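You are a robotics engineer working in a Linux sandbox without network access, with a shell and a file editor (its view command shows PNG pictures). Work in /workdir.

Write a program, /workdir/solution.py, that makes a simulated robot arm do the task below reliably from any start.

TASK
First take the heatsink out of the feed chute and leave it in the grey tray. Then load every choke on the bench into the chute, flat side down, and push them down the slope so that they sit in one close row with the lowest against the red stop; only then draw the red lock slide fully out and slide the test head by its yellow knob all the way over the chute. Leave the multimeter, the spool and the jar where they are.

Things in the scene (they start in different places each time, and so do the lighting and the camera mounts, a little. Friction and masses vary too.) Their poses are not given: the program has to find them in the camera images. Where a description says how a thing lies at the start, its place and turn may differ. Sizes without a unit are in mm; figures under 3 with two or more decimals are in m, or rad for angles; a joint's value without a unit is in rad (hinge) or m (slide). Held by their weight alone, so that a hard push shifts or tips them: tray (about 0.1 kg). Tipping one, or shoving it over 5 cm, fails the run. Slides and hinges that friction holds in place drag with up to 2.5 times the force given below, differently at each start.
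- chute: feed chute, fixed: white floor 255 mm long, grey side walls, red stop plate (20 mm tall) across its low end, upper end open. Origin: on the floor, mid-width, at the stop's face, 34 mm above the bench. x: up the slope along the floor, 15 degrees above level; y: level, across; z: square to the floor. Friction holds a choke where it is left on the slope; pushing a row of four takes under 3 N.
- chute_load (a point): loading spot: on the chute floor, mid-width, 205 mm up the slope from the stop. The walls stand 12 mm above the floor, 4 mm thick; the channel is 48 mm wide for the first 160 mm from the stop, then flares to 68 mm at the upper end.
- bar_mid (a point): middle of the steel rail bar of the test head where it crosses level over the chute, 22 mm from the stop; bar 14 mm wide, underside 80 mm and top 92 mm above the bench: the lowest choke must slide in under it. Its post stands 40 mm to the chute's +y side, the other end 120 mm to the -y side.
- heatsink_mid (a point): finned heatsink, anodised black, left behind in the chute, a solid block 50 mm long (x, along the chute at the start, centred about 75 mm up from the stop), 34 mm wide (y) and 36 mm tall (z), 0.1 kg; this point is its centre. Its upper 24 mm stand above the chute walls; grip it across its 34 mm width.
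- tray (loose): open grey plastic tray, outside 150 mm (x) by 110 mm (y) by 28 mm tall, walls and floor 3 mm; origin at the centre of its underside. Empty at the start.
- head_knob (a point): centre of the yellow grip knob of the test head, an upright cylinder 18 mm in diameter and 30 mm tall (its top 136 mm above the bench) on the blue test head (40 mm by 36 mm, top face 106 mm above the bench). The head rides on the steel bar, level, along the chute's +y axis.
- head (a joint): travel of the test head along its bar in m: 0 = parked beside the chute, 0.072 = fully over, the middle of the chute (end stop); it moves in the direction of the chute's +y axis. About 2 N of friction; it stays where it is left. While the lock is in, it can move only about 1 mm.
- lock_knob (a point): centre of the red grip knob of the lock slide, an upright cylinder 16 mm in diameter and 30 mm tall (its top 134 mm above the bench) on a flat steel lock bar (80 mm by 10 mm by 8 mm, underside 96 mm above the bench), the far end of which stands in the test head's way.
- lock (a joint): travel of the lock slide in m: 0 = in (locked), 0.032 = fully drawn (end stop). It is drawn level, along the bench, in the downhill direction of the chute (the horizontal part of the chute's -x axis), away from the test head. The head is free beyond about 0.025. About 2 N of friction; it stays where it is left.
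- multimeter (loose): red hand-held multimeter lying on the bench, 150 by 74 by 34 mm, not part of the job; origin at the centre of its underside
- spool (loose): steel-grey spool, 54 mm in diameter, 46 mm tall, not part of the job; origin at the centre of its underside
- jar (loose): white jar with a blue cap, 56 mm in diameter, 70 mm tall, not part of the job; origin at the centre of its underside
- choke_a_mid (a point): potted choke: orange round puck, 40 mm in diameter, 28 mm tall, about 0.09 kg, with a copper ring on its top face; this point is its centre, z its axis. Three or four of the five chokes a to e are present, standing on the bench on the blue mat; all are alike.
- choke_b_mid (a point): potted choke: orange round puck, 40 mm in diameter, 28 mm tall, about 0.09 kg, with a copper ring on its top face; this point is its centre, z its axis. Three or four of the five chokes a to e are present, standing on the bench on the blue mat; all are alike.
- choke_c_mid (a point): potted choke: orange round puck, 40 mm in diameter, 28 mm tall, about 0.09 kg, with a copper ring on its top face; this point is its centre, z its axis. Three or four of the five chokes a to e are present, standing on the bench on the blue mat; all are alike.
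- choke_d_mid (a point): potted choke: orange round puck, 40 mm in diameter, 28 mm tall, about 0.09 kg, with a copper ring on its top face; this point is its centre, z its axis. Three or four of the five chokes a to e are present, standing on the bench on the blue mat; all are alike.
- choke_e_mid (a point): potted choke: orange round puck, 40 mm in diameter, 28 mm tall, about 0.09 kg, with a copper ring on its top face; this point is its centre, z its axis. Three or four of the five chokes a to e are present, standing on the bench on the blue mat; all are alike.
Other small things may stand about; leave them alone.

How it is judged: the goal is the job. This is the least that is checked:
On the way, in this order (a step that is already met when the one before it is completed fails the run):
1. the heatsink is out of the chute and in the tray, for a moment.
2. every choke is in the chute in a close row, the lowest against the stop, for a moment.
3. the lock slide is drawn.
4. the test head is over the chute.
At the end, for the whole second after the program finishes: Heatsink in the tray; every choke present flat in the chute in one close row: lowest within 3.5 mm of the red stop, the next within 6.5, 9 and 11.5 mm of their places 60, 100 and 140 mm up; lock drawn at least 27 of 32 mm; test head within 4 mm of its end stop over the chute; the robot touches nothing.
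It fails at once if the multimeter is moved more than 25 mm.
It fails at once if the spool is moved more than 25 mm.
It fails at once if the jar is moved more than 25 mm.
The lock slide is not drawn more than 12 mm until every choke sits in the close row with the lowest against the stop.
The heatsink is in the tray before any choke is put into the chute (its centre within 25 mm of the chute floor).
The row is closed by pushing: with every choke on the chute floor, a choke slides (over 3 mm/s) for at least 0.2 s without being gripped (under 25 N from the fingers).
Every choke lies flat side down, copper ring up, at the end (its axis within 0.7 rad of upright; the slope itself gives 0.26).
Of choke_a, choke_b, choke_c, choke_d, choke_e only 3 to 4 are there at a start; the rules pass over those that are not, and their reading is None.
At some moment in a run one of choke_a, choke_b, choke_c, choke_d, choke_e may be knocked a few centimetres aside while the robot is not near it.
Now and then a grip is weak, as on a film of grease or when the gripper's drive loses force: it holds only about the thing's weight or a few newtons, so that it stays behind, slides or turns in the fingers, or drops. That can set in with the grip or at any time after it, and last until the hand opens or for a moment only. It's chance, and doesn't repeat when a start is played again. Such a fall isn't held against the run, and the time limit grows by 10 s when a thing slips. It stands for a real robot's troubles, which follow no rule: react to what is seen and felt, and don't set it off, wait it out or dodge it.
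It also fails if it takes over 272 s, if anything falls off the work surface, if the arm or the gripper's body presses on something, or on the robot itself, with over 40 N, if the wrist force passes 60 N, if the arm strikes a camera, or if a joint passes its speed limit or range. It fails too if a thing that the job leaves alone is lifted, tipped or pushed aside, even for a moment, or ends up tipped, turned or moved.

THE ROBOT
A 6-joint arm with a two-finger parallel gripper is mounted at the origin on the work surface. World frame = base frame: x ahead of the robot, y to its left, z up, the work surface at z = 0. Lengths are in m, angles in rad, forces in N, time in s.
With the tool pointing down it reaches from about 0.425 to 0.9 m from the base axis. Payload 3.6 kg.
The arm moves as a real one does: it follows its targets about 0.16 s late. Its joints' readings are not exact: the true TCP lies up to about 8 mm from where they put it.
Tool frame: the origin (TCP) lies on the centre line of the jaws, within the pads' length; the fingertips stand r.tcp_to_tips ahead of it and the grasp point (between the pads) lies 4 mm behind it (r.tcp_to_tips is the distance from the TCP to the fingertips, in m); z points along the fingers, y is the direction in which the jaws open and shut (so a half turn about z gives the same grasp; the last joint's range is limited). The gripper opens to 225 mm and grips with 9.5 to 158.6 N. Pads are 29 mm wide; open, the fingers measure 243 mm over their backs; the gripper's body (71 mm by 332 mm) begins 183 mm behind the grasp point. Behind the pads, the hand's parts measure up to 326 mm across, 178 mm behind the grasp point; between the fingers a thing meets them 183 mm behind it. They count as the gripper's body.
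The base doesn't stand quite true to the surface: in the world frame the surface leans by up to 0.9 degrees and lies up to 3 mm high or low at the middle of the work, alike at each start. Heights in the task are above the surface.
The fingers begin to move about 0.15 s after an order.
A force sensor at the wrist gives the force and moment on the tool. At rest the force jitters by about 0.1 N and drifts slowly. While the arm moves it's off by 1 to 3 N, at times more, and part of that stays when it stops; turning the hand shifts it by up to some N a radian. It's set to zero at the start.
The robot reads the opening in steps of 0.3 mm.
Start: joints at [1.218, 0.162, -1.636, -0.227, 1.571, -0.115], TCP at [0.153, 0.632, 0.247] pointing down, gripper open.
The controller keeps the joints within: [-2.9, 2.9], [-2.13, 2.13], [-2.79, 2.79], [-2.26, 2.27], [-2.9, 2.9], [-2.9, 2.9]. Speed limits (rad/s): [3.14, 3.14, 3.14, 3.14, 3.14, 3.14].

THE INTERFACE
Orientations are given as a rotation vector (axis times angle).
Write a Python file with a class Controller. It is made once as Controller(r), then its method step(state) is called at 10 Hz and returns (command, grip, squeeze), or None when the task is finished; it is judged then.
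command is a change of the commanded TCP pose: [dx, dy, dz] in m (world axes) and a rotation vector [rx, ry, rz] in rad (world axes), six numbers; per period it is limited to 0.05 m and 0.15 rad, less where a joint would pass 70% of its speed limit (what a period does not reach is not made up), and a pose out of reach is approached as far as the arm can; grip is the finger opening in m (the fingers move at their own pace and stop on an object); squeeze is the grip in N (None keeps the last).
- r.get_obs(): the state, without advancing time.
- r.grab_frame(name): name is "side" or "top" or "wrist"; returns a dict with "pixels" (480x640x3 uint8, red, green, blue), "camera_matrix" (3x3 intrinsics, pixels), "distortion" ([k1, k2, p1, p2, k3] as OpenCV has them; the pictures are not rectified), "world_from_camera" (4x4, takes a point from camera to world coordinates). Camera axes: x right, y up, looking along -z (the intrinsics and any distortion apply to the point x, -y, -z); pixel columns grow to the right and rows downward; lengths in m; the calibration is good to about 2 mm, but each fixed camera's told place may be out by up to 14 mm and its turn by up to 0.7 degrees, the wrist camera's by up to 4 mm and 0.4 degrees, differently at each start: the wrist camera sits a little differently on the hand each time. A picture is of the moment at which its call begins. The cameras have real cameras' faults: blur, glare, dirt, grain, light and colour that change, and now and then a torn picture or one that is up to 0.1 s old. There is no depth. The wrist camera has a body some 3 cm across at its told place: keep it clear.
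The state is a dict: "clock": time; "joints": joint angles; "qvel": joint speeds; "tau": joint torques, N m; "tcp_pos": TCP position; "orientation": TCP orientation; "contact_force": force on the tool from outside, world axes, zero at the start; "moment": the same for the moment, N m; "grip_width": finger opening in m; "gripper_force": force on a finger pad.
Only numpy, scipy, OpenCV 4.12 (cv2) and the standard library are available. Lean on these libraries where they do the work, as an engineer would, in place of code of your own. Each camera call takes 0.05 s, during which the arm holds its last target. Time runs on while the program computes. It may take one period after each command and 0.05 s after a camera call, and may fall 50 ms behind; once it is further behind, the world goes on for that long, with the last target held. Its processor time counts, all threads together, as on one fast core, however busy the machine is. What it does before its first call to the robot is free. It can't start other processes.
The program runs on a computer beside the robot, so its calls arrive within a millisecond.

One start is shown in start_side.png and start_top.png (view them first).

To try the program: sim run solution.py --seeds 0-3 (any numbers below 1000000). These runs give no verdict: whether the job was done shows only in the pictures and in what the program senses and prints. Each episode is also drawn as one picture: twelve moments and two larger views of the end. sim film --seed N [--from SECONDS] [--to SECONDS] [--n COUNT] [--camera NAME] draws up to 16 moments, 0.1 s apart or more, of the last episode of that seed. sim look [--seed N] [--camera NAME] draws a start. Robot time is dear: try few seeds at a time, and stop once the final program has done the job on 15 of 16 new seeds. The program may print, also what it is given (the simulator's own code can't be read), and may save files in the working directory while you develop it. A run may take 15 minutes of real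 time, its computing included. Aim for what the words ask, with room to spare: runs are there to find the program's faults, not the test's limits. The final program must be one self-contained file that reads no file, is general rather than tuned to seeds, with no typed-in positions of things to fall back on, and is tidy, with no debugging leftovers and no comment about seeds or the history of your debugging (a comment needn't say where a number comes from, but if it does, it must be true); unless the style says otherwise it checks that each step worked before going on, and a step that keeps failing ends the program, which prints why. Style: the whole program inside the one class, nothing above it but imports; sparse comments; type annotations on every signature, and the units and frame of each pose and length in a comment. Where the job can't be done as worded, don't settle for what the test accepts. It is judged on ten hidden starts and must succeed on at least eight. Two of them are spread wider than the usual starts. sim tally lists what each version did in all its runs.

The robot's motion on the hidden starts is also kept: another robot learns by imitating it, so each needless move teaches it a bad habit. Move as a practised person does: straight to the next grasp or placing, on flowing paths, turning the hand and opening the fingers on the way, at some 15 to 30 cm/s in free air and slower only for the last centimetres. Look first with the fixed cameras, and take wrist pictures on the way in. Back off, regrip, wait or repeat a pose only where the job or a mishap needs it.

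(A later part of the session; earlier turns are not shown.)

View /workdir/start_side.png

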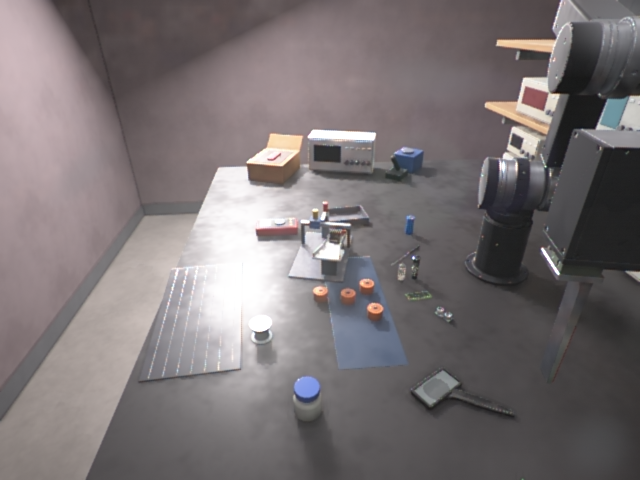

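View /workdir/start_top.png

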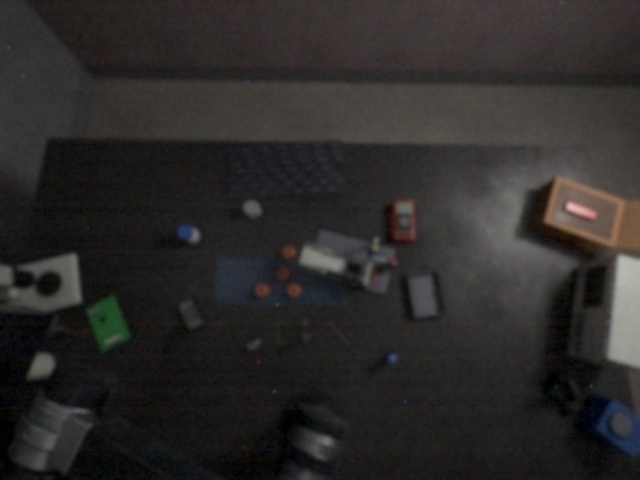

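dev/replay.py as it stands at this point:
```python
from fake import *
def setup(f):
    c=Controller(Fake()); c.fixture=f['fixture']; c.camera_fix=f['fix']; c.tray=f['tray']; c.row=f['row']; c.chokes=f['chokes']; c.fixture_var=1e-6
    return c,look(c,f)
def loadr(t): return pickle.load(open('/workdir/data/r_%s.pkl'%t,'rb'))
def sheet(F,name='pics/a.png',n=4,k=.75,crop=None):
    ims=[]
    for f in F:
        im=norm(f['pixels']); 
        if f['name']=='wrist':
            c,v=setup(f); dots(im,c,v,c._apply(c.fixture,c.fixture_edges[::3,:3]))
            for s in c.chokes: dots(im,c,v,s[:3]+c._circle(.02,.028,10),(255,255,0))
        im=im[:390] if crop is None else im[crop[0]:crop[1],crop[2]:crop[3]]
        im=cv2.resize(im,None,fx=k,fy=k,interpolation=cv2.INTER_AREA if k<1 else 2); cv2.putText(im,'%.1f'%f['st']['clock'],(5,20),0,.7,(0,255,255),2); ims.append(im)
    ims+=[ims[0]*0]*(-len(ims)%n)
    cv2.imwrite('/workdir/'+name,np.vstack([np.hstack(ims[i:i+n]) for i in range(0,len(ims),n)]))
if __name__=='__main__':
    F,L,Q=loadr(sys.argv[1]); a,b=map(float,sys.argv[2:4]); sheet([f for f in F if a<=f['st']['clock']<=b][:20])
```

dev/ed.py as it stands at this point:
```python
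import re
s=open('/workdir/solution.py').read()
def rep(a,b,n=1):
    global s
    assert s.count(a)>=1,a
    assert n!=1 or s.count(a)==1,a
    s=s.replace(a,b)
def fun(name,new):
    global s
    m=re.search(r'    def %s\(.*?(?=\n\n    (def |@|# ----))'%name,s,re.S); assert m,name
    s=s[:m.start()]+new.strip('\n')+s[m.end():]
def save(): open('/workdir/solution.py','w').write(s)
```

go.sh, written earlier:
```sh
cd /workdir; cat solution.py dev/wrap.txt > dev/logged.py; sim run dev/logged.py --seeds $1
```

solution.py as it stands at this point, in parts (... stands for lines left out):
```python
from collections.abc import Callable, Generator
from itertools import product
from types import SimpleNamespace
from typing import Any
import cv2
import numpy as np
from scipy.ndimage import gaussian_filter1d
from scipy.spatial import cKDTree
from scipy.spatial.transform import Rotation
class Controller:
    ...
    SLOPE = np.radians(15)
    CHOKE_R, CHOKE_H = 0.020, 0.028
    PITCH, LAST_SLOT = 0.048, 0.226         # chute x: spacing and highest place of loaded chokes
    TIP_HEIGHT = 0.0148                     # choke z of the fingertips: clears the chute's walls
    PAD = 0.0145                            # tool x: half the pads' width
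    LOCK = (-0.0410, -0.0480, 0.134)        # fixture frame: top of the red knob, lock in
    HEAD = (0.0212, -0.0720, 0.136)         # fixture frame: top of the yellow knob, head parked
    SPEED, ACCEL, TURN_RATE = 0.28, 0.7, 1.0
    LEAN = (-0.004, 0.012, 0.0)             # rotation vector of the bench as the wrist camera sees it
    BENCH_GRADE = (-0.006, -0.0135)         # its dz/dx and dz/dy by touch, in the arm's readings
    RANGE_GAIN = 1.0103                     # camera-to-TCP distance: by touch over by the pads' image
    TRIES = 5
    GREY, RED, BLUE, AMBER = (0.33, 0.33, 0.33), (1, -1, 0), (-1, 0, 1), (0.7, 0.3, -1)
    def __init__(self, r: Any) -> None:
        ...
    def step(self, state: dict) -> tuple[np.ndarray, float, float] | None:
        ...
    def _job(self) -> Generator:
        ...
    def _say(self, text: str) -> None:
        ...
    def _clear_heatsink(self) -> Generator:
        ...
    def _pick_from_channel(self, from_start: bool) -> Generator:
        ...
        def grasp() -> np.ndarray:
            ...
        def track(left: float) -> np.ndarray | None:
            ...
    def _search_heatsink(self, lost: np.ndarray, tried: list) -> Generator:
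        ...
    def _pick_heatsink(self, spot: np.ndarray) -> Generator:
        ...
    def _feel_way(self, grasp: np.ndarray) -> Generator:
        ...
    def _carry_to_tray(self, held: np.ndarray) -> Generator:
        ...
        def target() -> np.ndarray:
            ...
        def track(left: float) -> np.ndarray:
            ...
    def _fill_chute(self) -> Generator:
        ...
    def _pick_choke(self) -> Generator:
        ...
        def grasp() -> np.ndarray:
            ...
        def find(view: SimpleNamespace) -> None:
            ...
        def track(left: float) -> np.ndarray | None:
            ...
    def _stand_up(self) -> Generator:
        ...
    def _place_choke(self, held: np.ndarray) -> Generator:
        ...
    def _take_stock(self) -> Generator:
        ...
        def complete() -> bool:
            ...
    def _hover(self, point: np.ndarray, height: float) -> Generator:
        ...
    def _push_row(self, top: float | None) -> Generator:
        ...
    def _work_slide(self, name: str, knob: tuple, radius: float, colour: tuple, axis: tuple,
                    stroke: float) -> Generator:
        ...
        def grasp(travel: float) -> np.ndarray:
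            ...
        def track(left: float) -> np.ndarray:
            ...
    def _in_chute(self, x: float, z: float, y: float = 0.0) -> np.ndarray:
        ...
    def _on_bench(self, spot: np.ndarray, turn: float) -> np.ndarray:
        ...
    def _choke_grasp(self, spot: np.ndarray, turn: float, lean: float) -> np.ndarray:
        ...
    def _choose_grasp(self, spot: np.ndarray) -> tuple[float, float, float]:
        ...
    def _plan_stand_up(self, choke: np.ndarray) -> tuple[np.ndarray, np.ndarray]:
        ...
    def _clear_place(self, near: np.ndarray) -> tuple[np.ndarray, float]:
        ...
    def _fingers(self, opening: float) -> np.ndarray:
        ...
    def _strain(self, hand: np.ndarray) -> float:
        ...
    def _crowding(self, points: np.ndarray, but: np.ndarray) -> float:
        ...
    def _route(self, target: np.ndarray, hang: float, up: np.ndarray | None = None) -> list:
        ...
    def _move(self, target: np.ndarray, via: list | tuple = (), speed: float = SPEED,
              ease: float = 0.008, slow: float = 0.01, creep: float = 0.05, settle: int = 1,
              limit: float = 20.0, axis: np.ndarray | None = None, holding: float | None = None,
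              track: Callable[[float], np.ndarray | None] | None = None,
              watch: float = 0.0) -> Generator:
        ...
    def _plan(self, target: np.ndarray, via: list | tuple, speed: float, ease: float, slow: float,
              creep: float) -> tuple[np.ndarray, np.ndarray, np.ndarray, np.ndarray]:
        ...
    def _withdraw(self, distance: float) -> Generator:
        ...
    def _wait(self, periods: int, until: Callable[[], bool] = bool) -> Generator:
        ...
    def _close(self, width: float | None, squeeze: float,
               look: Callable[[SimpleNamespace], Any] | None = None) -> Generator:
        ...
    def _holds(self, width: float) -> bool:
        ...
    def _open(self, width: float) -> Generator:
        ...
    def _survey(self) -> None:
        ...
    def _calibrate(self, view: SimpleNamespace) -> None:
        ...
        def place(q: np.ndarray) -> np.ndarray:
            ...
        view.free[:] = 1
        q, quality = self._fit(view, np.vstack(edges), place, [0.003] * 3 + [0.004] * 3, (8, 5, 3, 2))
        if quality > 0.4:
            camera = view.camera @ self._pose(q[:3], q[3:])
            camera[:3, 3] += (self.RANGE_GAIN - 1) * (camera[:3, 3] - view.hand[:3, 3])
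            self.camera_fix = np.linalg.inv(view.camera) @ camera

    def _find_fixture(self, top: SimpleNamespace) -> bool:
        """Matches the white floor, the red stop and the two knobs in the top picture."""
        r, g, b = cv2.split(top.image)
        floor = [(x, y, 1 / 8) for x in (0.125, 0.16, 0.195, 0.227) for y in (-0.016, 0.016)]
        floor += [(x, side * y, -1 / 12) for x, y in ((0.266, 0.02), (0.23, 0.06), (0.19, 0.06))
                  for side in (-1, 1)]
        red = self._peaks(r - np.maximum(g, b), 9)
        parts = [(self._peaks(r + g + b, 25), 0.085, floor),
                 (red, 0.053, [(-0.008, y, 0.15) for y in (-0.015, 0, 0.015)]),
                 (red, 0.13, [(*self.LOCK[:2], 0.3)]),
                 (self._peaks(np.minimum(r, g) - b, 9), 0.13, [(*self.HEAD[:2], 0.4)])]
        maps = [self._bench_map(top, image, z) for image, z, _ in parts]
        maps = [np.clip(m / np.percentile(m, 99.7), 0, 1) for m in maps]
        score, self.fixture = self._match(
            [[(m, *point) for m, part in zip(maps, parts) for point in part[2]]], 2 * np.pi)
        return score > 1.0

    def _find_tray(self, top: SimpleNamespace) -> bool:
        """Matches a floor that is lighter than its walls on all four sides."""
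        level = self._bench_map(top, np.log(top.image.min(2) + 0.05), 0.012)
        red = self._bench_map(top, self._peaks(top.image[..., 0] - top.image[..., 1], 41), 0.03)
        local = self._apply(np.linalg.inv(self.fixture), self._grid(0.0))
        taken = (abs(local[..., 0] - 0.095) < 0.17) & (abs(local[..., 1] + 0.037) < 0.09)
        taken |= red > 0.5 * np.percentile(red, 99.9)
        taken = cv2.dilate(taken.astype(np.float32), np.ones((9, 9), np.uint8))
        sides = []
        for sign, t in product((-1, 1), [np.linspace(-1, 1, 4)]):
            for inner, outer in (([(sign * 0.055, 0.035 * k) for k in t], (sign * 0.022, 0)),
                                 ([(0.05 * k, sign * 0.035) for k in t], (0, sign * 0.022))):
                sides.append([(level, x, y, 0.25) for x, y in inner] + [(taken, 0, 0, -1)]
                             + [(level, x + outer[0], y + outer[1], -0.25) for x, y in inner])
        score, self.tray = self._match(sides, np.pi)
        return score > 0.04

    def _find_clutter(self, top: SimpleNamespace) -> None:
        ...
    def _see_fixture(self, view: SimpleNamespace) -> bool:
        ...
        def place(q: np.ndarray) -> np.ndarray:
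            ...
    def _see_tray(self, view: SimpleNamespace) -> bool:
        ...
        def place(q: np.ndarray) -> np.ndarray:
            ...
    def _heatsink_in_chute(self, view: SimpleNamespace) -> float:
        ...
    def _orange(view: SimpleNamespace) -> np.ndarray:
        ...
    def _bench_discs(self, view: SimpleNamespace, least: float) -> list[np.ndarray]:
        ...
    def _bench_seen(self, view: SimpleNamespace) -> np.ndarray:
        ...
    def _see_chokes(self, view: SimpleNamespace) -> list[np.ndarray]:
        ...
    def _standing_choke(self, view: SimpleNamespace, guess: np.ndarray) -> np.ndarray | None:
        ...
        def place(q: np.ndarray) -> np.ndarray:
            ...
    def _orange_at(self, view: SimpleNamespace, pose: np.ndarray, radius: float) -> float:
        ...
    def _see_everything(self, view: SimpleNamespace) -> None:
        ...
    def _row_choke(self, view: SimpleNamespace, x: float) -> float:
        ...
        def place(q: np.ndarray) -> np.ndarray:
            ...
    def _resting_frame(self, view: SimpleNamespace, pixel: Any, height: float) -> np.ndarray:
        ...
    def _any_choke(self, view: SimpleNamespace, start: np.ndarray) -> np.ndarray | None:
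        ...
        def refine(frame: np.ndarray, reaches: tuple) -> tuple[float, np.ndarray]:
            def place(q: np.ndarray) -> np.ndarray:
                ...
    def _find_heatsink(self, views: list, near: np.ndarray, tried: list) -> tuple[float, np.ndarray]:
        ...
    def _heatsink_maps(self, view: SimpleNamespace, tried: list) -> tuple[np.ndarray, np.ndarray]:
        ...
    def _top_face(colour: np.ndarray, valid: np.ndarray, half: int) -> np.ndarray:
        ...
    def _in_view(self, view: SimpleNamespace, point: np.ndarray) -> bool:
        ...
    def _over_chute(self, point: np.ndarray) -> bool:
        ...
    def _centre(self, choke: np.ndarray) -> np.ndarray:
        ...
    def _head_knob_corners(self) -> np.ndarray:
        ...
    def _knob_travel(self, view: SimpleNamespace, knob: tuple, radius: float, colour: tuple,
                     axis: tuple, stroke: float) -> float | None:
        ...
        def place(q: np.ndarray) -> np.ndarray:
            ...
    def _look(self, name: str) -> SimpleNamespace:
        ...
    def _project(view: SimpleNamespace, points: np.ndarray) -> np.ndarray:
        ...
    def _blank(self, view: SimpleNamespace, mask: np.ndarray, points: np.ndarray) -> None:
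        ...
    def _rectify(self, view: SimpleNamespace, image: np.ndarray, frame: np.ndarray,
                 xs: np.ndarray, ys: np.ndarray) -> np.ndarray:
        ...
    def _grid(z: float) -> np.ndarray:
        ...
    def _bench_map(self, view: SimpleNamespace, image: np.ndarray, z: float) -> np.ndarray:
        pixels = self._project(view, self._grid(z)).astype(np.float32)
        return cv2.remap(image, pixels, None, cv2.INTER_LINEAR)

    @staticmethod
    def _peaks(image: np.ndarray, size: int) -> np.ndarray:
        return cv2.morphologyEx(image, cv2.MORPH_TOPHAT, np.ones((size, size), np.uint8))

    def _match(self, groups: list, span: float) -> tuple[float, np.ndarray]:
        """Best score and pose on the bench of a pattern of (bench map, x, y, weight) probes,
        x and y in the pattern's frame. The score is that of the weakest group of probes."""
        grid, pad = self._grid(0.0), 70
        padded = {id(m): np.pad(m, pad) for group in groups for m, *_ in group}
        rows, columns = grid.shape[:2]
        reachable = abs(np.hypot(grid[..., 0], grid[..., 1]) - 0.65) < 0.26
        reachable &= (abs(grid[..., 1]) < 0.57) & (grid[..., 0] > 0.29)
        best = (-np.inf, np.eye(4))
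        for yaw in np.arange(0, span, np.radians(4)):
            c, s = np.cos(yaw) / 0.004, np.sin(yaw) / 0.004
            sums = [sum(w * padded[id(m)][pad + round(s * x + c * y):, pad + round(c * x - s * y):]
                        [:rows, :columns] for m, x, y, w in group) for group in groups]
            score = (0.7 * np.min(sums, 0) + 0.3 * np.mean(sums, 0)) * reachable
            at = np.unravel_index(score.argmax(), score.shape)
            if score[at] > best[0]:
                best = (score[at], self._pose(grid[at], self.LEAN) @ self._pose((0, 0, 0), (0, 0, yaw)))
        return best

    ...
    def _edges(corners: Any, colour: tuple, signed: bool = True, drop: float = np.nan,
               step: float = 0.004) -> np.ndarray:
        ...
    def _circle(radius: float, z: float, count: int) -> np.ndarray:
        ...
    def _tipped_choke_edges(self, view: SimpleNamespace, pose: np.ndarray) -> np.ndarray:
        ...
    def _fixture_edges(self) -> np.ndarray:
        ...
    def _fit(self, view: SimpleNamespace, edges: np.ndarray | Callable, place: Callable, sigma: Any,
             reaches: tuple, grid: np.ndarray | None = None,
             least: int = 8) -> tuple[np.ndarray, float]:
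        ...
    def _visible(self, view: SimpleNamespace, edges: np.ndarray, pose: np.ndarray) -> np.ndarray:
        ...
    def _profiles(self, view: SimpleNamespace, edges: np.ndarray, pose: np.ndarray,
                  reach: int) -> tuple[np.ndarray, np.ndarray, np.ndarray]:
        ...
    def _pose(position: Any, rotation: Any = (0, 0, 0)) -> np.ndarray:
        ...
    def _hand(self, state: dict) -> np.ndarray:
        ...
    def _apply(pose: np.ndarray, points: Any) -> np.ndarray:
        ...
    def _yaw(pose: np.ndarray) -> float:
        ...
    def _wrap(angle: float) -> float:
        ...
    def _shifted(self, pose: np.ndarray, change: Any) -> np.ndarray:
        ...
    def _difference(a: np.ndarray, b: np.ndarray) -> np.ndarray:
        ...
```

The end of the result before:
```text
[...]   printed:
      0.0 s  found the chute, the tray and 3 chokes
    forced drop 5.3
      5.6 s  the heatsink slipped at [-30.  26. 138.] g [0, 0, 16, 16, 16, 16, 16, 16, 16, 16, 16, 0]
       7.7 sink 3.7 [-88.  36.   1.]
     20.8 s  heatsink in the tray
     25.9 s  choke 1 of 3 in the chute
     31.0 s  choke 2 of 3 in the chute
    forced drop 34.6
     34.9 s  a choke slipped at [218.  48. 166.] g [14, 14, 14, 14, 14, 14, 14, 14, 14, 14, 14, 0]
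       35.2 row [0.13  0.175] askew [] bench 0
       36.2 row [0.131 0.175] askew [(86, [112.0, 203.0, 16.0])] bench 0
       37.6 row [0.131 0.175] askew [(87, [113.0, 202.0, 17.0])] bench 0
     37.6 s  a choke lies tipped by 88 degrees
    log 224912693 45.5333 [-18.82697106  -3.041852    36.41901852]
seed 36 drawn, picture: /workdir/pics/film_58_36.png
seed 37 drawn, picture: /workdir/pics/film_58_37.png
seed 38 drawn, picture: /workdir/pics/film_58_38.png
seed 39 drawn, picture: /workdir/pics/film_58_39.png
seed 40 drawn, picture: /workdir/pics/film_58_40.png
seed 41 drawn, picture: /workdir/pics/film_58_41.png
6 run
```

```bash
cd /workdir; sed -i "s/        Base._say(s,t)/        Base._say(s,t)\n        if 'missed' in t or 'tipped' in t or 'not felt' in t or 'blocked' in t: pickle.dump((s.frames,s.log,s.fits),open('\/workdir\/data\/r_%s.pkl'%s.tag,'wb')); print('log',s.tag)/" dev/wrap.txt; cp pics/film_58_37.png pics/f37.png; bash dev/go.sh 37-37
```

View /workdir/pics/f37.png

```text
seed 37: stopped at 9.74 s: the force at the wrist passed 60 N (9.74 s, 0.14 s of it while the program computed)
  peaks (forces smoothed over 0.04 s; joint_speed as a share of its limit): {'wrist_N': 66.68, 'joint_speed': 0.48}
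  printed:
      0.0 s  found the chute, the tray and 4 chokes
      8.3 s  missed the heatsink
    log 225002097
seed 37 drawn, picture: /workdir/pics/film_59_37.png
1 run
```

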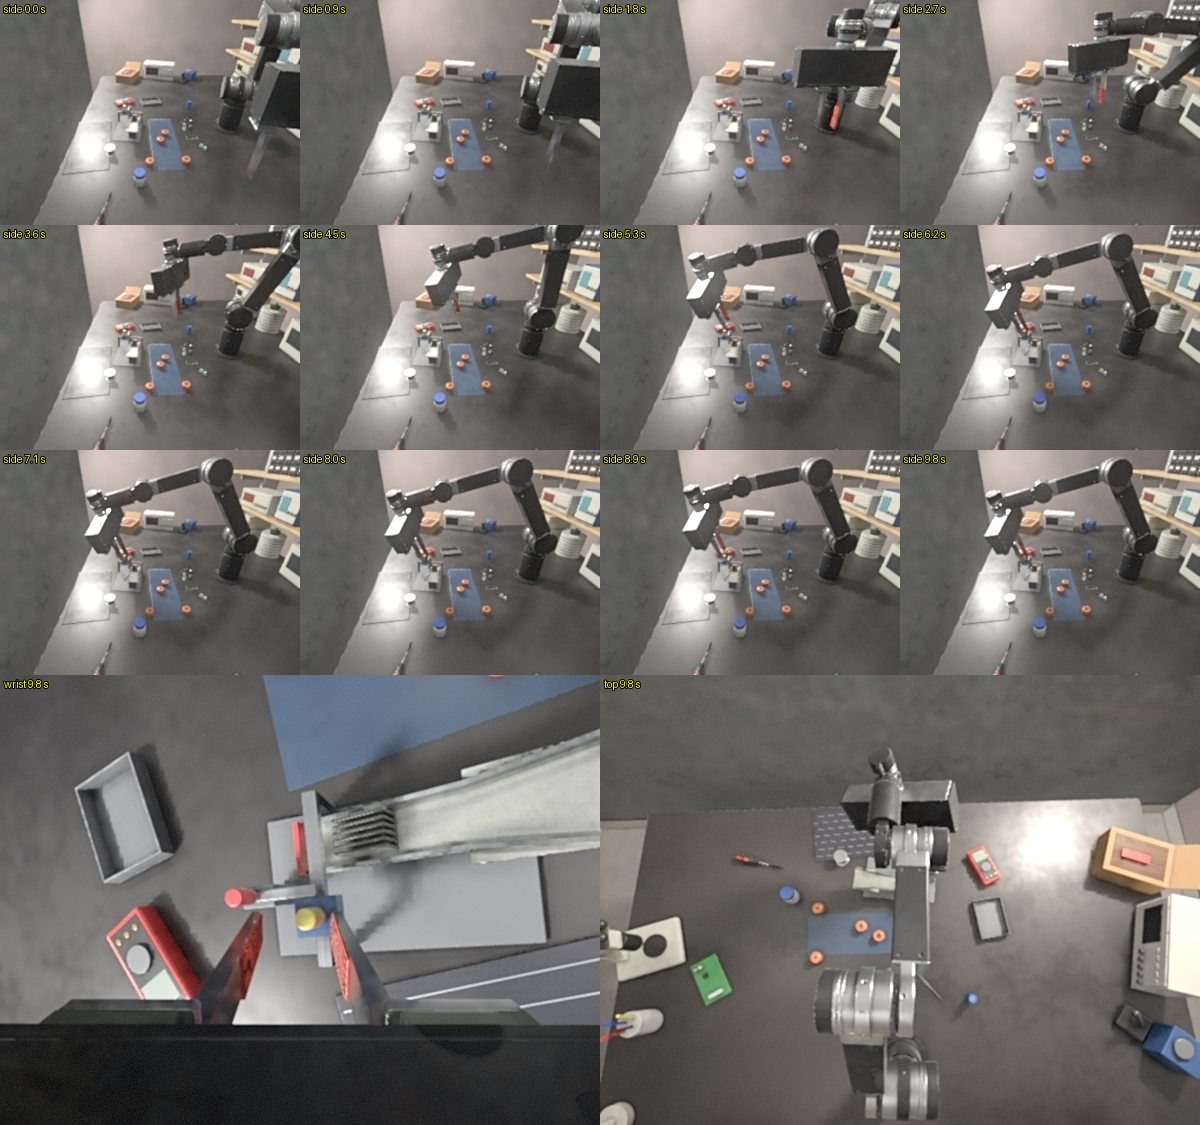

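```bash
cd /workdir/dev; cat ttop.py; ls ../data/top | head -40; python3 - <<'EOF'
from replay import *
F,L,Q=loadr('225002097')
f=[f for f in F if f['name']=='top'][0]; print([x['name'] for x in F[:8]])
c=Controller(Fake()); v=look(c,f); m=c._match
def g(*a): r=m(*a); print(r[0],r[1][:3,3],c._yaw(r[1])); return r
c._match=g; c._find_fixture(v)
im=cv2.resize(norm(f['pixels']),None,fx=4,fy=4,interpolation=2); dots(im,c,v,c._apply(c.fixture,c.fixture_edges[::3,:3]),k=4)
cv2.imwrite('../pics/a.png',im[500:1400,700:1900])
print([(round(q[0],1),round(q[3],2)) for q in Q if q[1]>100])
EOF
```

View /workdir/pics/a.png

```text
from fake import *
D=load(); fs=[d[1] for d in D]
for p in sorted(glob.glob('data/top/*.png'))+['start_top.png']: fs.append(dict(D[0][1],pixels=cv2.imread(p)[...,::-1].copy()))
ims=[]
for f in fs:
    c=Controller(Fake()); v=look(c,f); sc=[]; m=c._match
    def mm(*a): r=m(*a); sc.append(r[0]); return r
    c._match=mm; t=time.process_time()
    c._find_fixture(v); c._find_tray(v); c.chokes=c._bench_discs(v,.5); c._find_clutter(v)
    t1=time.process_time(); g=[np.round(c._choose_grasp(s),2) for s in c.chokes]
    print(np.array(sc),len(c.chokes),round(t1-t,2),round(time.process_time()-t1,2),*g)
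    im=norm(f['pixels']); dots(im,c,v,np.c_[c.clutter,c.clutter[:,0]*0+.045],(255,0,255)); dots(im,c,v,c._apply(c.fixture,c.fixture_edges[::3,:3]))
    dots(im,c,v,c._apply(c.tray,[(x*.075,y*.055,.028) for x in(-1,0,1) for y in(-1,0,1)]),(0,255,255))
    for s in c.chokes: dots(im,c,v,s+c._circle(.025,.028,10),(255,255,0))
    ims.append(im[130:370,140:520])
ims+=[ims[0]*0]*4
cv2.imwrite('pics/a.png',np.vstack([np.hstack(ims[i:i+5]) for i in range(0,35,5)]))
10.png
11.png
12.png
13.png
14.png
15.png
16.png
17.png
18.png
19.png
20.png
21.png
22.png
23.png
24.png
25.png
26.png
27.png
28.png
29.png
30.png
31.png
32.png
33.png
['wrist', 'top', 'top', 'wrist', 'wrist', 'wrist', 'wrist', 'wrist']
1.416688 [ 0.668 -0.32   0.   ] -3.071798797596025
[(4.8, 0.0), (5.2, 0.24), (5.5, 0.15), (5.9, 0.2), (6.2, 0.19), (6.6, 0.2), (6.9, 0.19), (7.3, 0.18), (7.6, 0.19), (8.0, 0.19), (8.3, 0.19)]
```

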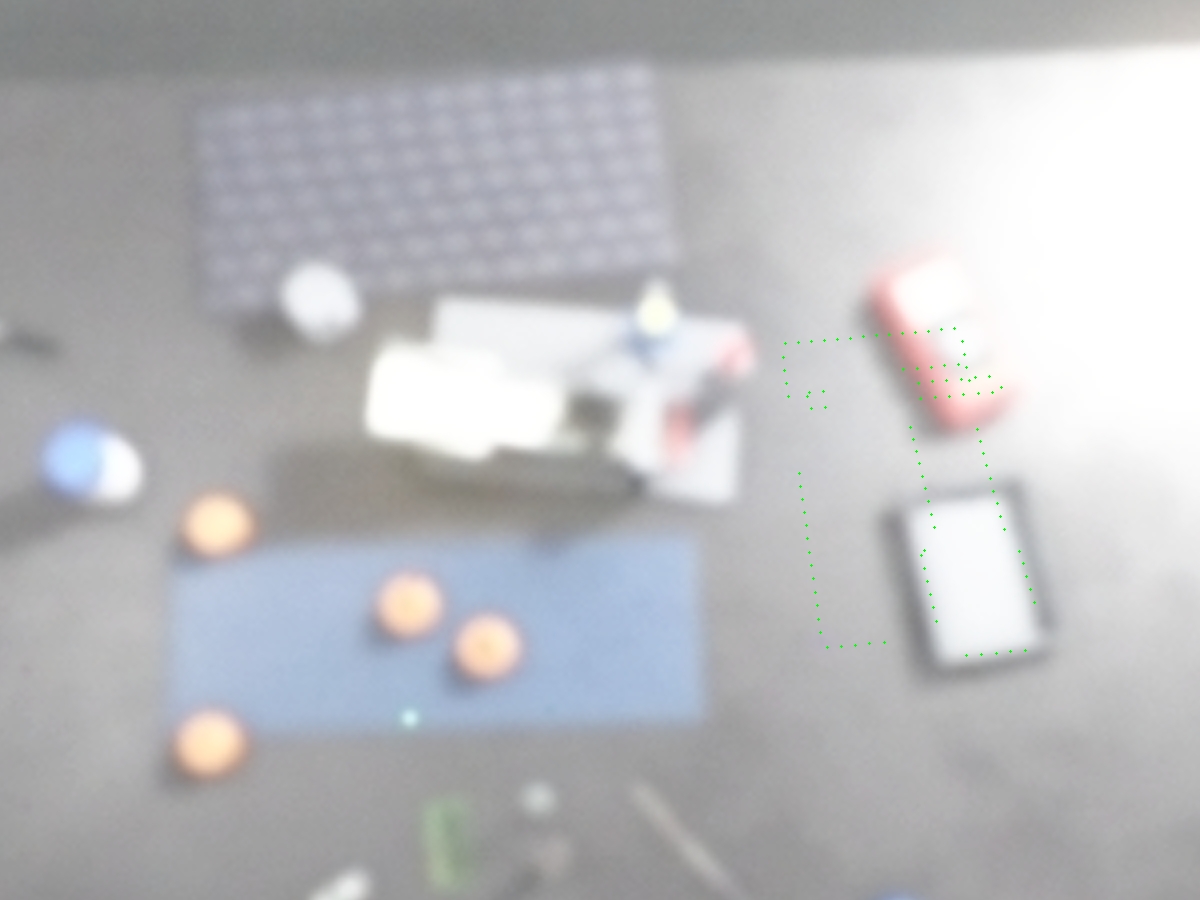

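```bash
cd /workdir; sim look --seed 34 --camera top; cat dev/common.py; python3 -c "
import cv2;print(cv2.imread('data/top/10.png').shape)"
```

```text
picture: /workdir/pics/look_51.png
import pickle,glob,cv2,numpy as np
from scipy.spatial.transform import Rotation as R
np.set_printoptions(precision=4,suppress=True,linewidth=170)
def load(): return [pickle.load(open(f,'rb'))[0] for f in sorted(glob.glob('/workdir/data/p_*.pkl'))]
def norm(im,g=.7):
    im=im.astype(np.float32); hi=np.percentile(im,99.5); return (255*np.clip(im/hi,0,1)**g).astype(np.uint8)[...,::-1].copy()
def proj(f,P):
    T=np.linalg.inv(f['world_from_camera']); c=(np.asarray(P,float).reshape(-1,3)@T[:3,:3].T+T[:3,3])*[1,-1,-1]
    return cv2.projectPoints(c,np.zeros(3),np.zeros(3),f['camera_matrix'],np.array(f['distortion']))[0][:,0]
def back(f,uv,z):
    n=cv2.undistortPoints(np.array(uv,float).reshape(-1,1,2),f['camera_matrix'],np.array(f['distortion']))[:,0]
    T=f['world_from_camera']; d=np.c_[n[:,0],-n[:,1],-np.ones(len(n))]@T[:3,:3].T
    return T[:3,3]+d*((z-T[2,3])/d[:,2])[:,None]
(480, 640, 3)
```

```bash
cd /workdir; for s in $(seq 34 110); do p=$(sim look --seed $s --camera top | awk '{print $2}'); mv $p data/top/$s.png; done; ls data/top | wc -l
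cat > /tmp/e5.py <<'EOF'
import sys; sys.path.insert(0,'/workdir/dev')
from ed import *
fun('_find_fixture','''
    def _find_fixture(self, top: SimpleNamespace) -> bool:
        """Matches the fixture's parts in the top picture; each must stand out from its surroundings."""
        r, g, b = cv2.split(top.image)
        light, red = r + g + b, r - (g + b) / 2
        floor = [(x, y) for x in (0.125, 0.16, 0.195, 0.227) for y in (-0.016, 0.016)]
        beside = [(x, side * y) for x, y in ((0.266, 0.02), (0.23, 0.06), (0.19, 0.06)) for side in (-1, 1)]
        around = self._circle(0.028, 0, 6)[1:, :2]
        parts = [  # picture, height, contrast that counts in full, points inside, points outside
            (light, 0.085, 0.8, floor, beside),
            (-light, 0.087, 0.6, [(0.055, 0), (0.07, 0)], [(0.115, 0), (0.13, 0)]),
            (light, 0.007, 0.3, [(x, -0.1) for x in (0.08, 0.14, 0.2)], [(x, -0.14) for x in (0.08, 0.14, 0.2)]),
            (red, 0.053, 0.12, [(-0.008, y) for y in (-0.012, 0, 0.012)], [(-0.04, 0.01), (0.03, 0), (0, 0.05)]),
            (red, 0.13, 0.12, [self.LOCK[:2]], around + self.LOCK[:2]),
            ((r + g) / 2 - b, 0.13, 0.12, [self.HEAD[:2]], around + self.HEAD[:2])]
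        groups = []
        for image, z, full, inside, outside in parts:
            level = self._bench_map(top, image, z) / full
            groups.append([(level, *point, sign / len(points))
                           for points, sign in ((inside, 1), (outside, -1)) for point in points])
        score, self.fixture = self._match(groups, 2 * np.pi, lambda sums: np.tanh(sums).mean(0))
        return score > 0.55
''')
rep('score, self.tray = self._match(sides, np.pi)','score, self.tray = self._match(sides, np.pi, lambda sums: 0.7 * sums.min(0) + 0.3 * sums.mean(0))')
rep('def _match(self, groups: list, span: float) ->','def _match(self, groups: list, span: float, combine: Callable) ->')
rep('The score is that of the weakest group of probes."""','combine makes one score of the groups\' sums."""')
rep('score = (0.7 * np.min(sums, 0) + 0.3 * np.mean(sums, 0)) * reachable','score = combine(np.array(sums, np.float32)) * reachable')
save()
EOF
python3 /tmp/e5.py
cat > dev/ttop.py <<'EOF'
from replay import *
import multiprocessing as mp
D=load(); fs=[('p%d'%i,d[1]) for i,d in enumerate(D)]
for p in sorted(glob.glob('../data/top/*.png'))+['../start_top.png']: fs.append((p.split('/')[-1][:-4],dict(D[0][1],pixels=cv2.imread(p)[...,::-1].copy())))
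for p in sorted(glob.glob('../data/r_*.pkl')): fs.append((p[-8:-4],[f for f in pickle.load(open(p,'rb'))[0] if f['name']=='top'][0]))
def one(a):
    n,f=a
    c=Controller(Fake()); v=look(c,f); sc=[]; m=c._match
    def mm(g,s,cb):
        r=m(g,s,cb); far=np.linalg.norm(c._grid(0)-r[1][:3,3],axis=2)>.05
        sc.extend([r[0],m(g,s,lambda x:cb(x)*far)[0]]); return r
    c._match=mm; t=time.process_time()
    c._find_fixture(v); c._find_tray(v); c.chokes=c._bench_discs(v,.18); c._find_clutter(v)
    im=norm(f['pixels']); dots(im,c,v,c._apply(c.fixture,c.fixture_edges[::5,:3]))
    dots(im,c,v,c._apply(c.tray,[(x*.075,y*.055,.028) for x in(-1,0,1) for y in(-1,0,1)]),(0,255,255))
    for s in c.chokes: dots(im,c,v,s+c._circle(.03,.028,6),(255,255,0))
    im=im[160:350,180:496].copy(); cv2.putText(im,n,(3,15),0,.5,(0,255,255),1)
    return n,np.array(sc),len(c.chokes),len(c._bench_discs(v,.14)),len(c._bench_discs(v,.22)),time.process_time()-t,c._yaw(c.fixture),c.fixture[:2,3],im
R=mp.Pool().map(one,fs)
R.sort(key=lambda r:r[1][0]-r[1][1])
for r in R[:10]: print(*r[:-1])
print('min true',min(r[1][0] for r in R),'max false',max(r[1][1] for r in R)); A=[r[-1] for r in R[:18]]
R.sort(key=lambda r:r[1][2]-r[1][3])
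for r in R[:10]: print(*r[:-1])
A+=[r[-1] for r in R[:18]]; print()
for r in R:
    if len(set(r[2:5]))>1 or r[2] not in(3,4): print(*r[:5]); A.append(r[-1])
print(np.percentile([r[6] for r in R],[0,5,50,95,100]),np.percentile([r[7] for r in R],[0,5,50,95,100],axis=0).T)
A=A[:54]; A+=[A[0]*0]*(-len(A)%6)
cv2.imwrite('../pics/a.png',np.vstack([np.hstack(A[i:i+6]) for i in range(0,len(A),6)]))
EOF
cd dev; nproc; time python3 ttop.py
```

View /workdir/pics/a.png

```text
101
4
104 [0.8973 0.8289 0.3804 0.1618] 5 5 4 0.43246591700000003 1.1868633853816848 [ 0.564 -0.128]
56 [0.8224 0.739  0.2234 0.1225] 4 5 0 0.44724404200000034 1.3962968990238873 [ 0.596 -0.048]
92 [0.9626 0.8554 0.4248 0.2333] 4 4 4 0.46189934699999924 1.3962968990238873 [ 0.548 -0.184]
54 [0.8508 0.7278 0.2658 0.1256] 4 4 4 0.463493068 1.4661067004024688 [ 0.604 -0.216]
0025 [0.931  0.8037 0.3458 0.1859] 4 4 3 0.457142515000001 1.5359159154056334 [ 0.592 -0.028]
35 [0.9313 0.8032 0.3492 0.1802] 4 4 2 0.4331777370000003 1.5359159154056334 [ 0.588 -0.048]
3338 [0.9573 0.8131 0.3785 0.1876] 4 4 4 0.44281473000000027 1.3962968990238873 [0.616 0.012]
30 [0.9632 0.8083 0.3773 0.1833] 4 4 4 0.4619309679999999 1.3962968990238873 [0.628 0.008]
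34 [0.9449 0.7877 0.416  0.1522] 4 4 4 0.42851373500000056 1.3962968990238873 [ 0.572 -0.024]
4621 [0.9419 0.7825 0.4262 0.1654] 4 4 4 0.44770429199999917 1.3962968990238873 [ 0.564 -0.024]
min true 0.7946636 max false 0.85543376
4261 [0.8657 0.6598 0.1078 0.1029] 4 4 2 0.4483157129999995 1.1868633853816848 [ 0.556 -0.104]
39 [0.8755 0.6749 0.1084 0.0948] 3 4 2 0.4550288259999995 1.2566752875408271 [ 0.564 -0.104]
50 [0.871  0.6532 0.3622 0.3097] 4 4 4 0.4652081189999997 1.5359159154056334 [ 0.536 -0.064]
p1 [0.9503 0.6864 0.2144 0.1522] 3 3 3 0.47543468199999994 1.5359159154056334 [ 0.576 -0.048]
11 [0.7947 0.6134 0.1758 0.103 ] 3 3 2 0.40541012600000004 1.1170507145308042 [ 0.616 -0.104]
90 [0.8747 0.5748 0.2471 0.1695] 3 3 1 0.4519433339999992 1.3264864456984495 [ 0.524 -0.168]
97 [0.8153 0.6032 0.1959 0.1062] 4 4 4 0.44463315099999967 1.6755329041209688 [ 0.652 -0.16 ]
57 [0.914  0.7098 0.3166 0.2218] 3 3 3 0.46371488900000024 1.2566752875408271 [ 0.572 -0.068]
56 [0.8224 0.739  0.2234 0.1225] 4 5 0 0.44724404200000034 1.3962968990238873 [ 0.596 -0.048]
26 [0.9538 0.7077 0.3113 0.2095] 3 3 3 0.4293836959999995 1.3962968990238873 [ 0.552 -0.076]

4261 [0.8657 0.6598 0.1078 0.1029] 4 4 2
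39 [0.8755 0.6749 0.1084 0.0948] 3 4 2
11 [0.7947 0.6134 0.1758 0.103 ] 3 3 2
90 [0.8747 0.5748 0.2471 0.1695] 3 3 1
56 [0.8224 0.739  0.2234 0.1225] 4 5 0
29 [0.9641 0.642  0.3345 0.2153] 3 3 2
3249 [0.9409 0.615  0.3083 0.1882] 3 3 2
1434 [0.8929 0.7151 0.2981 0.1699] 3 4 3
103 [0.9667 0.6776 0.2801 0.1506] 3 4 3
46 [0.869  0.5677 0.351  0.2193] 3 3 1
18 [0.8797 0.708  0.2829 0.1439] 3 4 3
2693 [0.9402 0.6213 0.2384 0.0991] 3 3 2
1424 [0.8912 0.7155 0.2947 0.154 ] 3 3 2
41 [0.9465 0.6458 0.2461 0.1032] 3 3 2
72 [0.9257 0.6113 0.2852 0.1413] 0 3 0
start_top [0.9403 0.695  0.442  0.298 ] 3 3 2
61 [0.9395 0.6468 0.4156 0.271 ] 3 3 2
68 [0.9037 0.7402 0.3415 0.1945] 3 4 3
8014 [0.9679 0.6473 0.3535 0.1999] 3 3 2
12 [0.9609 0.7215 0.3267 0.1728] 4 5 4
0025 [0.931  0.8037 0.3458 0.1859] 4 4 3
19 [0.8881 0.7114 0.2999 0.1376] 3 3 1
31 [0.9417 0.6434 0.3213 0.1561] 3 4 2
p5 [0.963  0.7435 0.3472 0.1804] 3 3 2
35 [0.9313 0.8032 0.3492 0.1802] 4 4 2
60 [0.8973 0.6921 0.3618 0.1897] 4 4 2
58 [0.972  0.7492 0.3295 0.1563] 4 5 4
93 [0.9066 0.6227 0.3363 0.1616] 3 3 2
10 [0.9536 0.7565 0.3648 0.185 ] 3 4 3
2097 [0.9025 0.6835 0.3137 0.1253] 4 4 3
94 [0.9474 0.7168 0.3726 0.1608] 4 4 3
104 [0.8973 0.8289 0.3804 0.1618] 5 5 4
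106 [0.9534 0.7157 0.3763 0.1547] 4 4 3
55 [0.9169 0.7082 0.3651 0.1428] 3 4 1
45 [0.9442 0.6898 0.4028 0.1792] 3 4 3
25 [0.9695 0.7433 0.4056 0.1698] 4 5 4
16 [0.965  0.6728 0.3905 0.1212] 3 4 3
69 [0.9199 0.6366 0.4837 0.2132] 3 3 2
85 [0.9519 0.7258 0.4309 0.1602] 4 4 2
79 [0.9211 0.6925 0.4451 0.1568] 3 4 2
42 [0.9289 0.7095 0.4432 0.1456] 4 4 3
95 [0.9449 0.6177 0.442  0.1369] 4 4 3
62 [0.9525 0.6911 0.4664 0.1242] 4 5 4
99 [0.933  0.6842 0.504  0.1084] 3 3 2
[1.0472 1.1869 1.3265 1.5359 1.6755] [[ 0.44    0.4774  0.572   0.644   0.664 ]
 [-0.268  -0.212  -0.1     0.008   0.048 ]]

real	0m16.719s
user	0m59.093s
sys	0m0.966s
```

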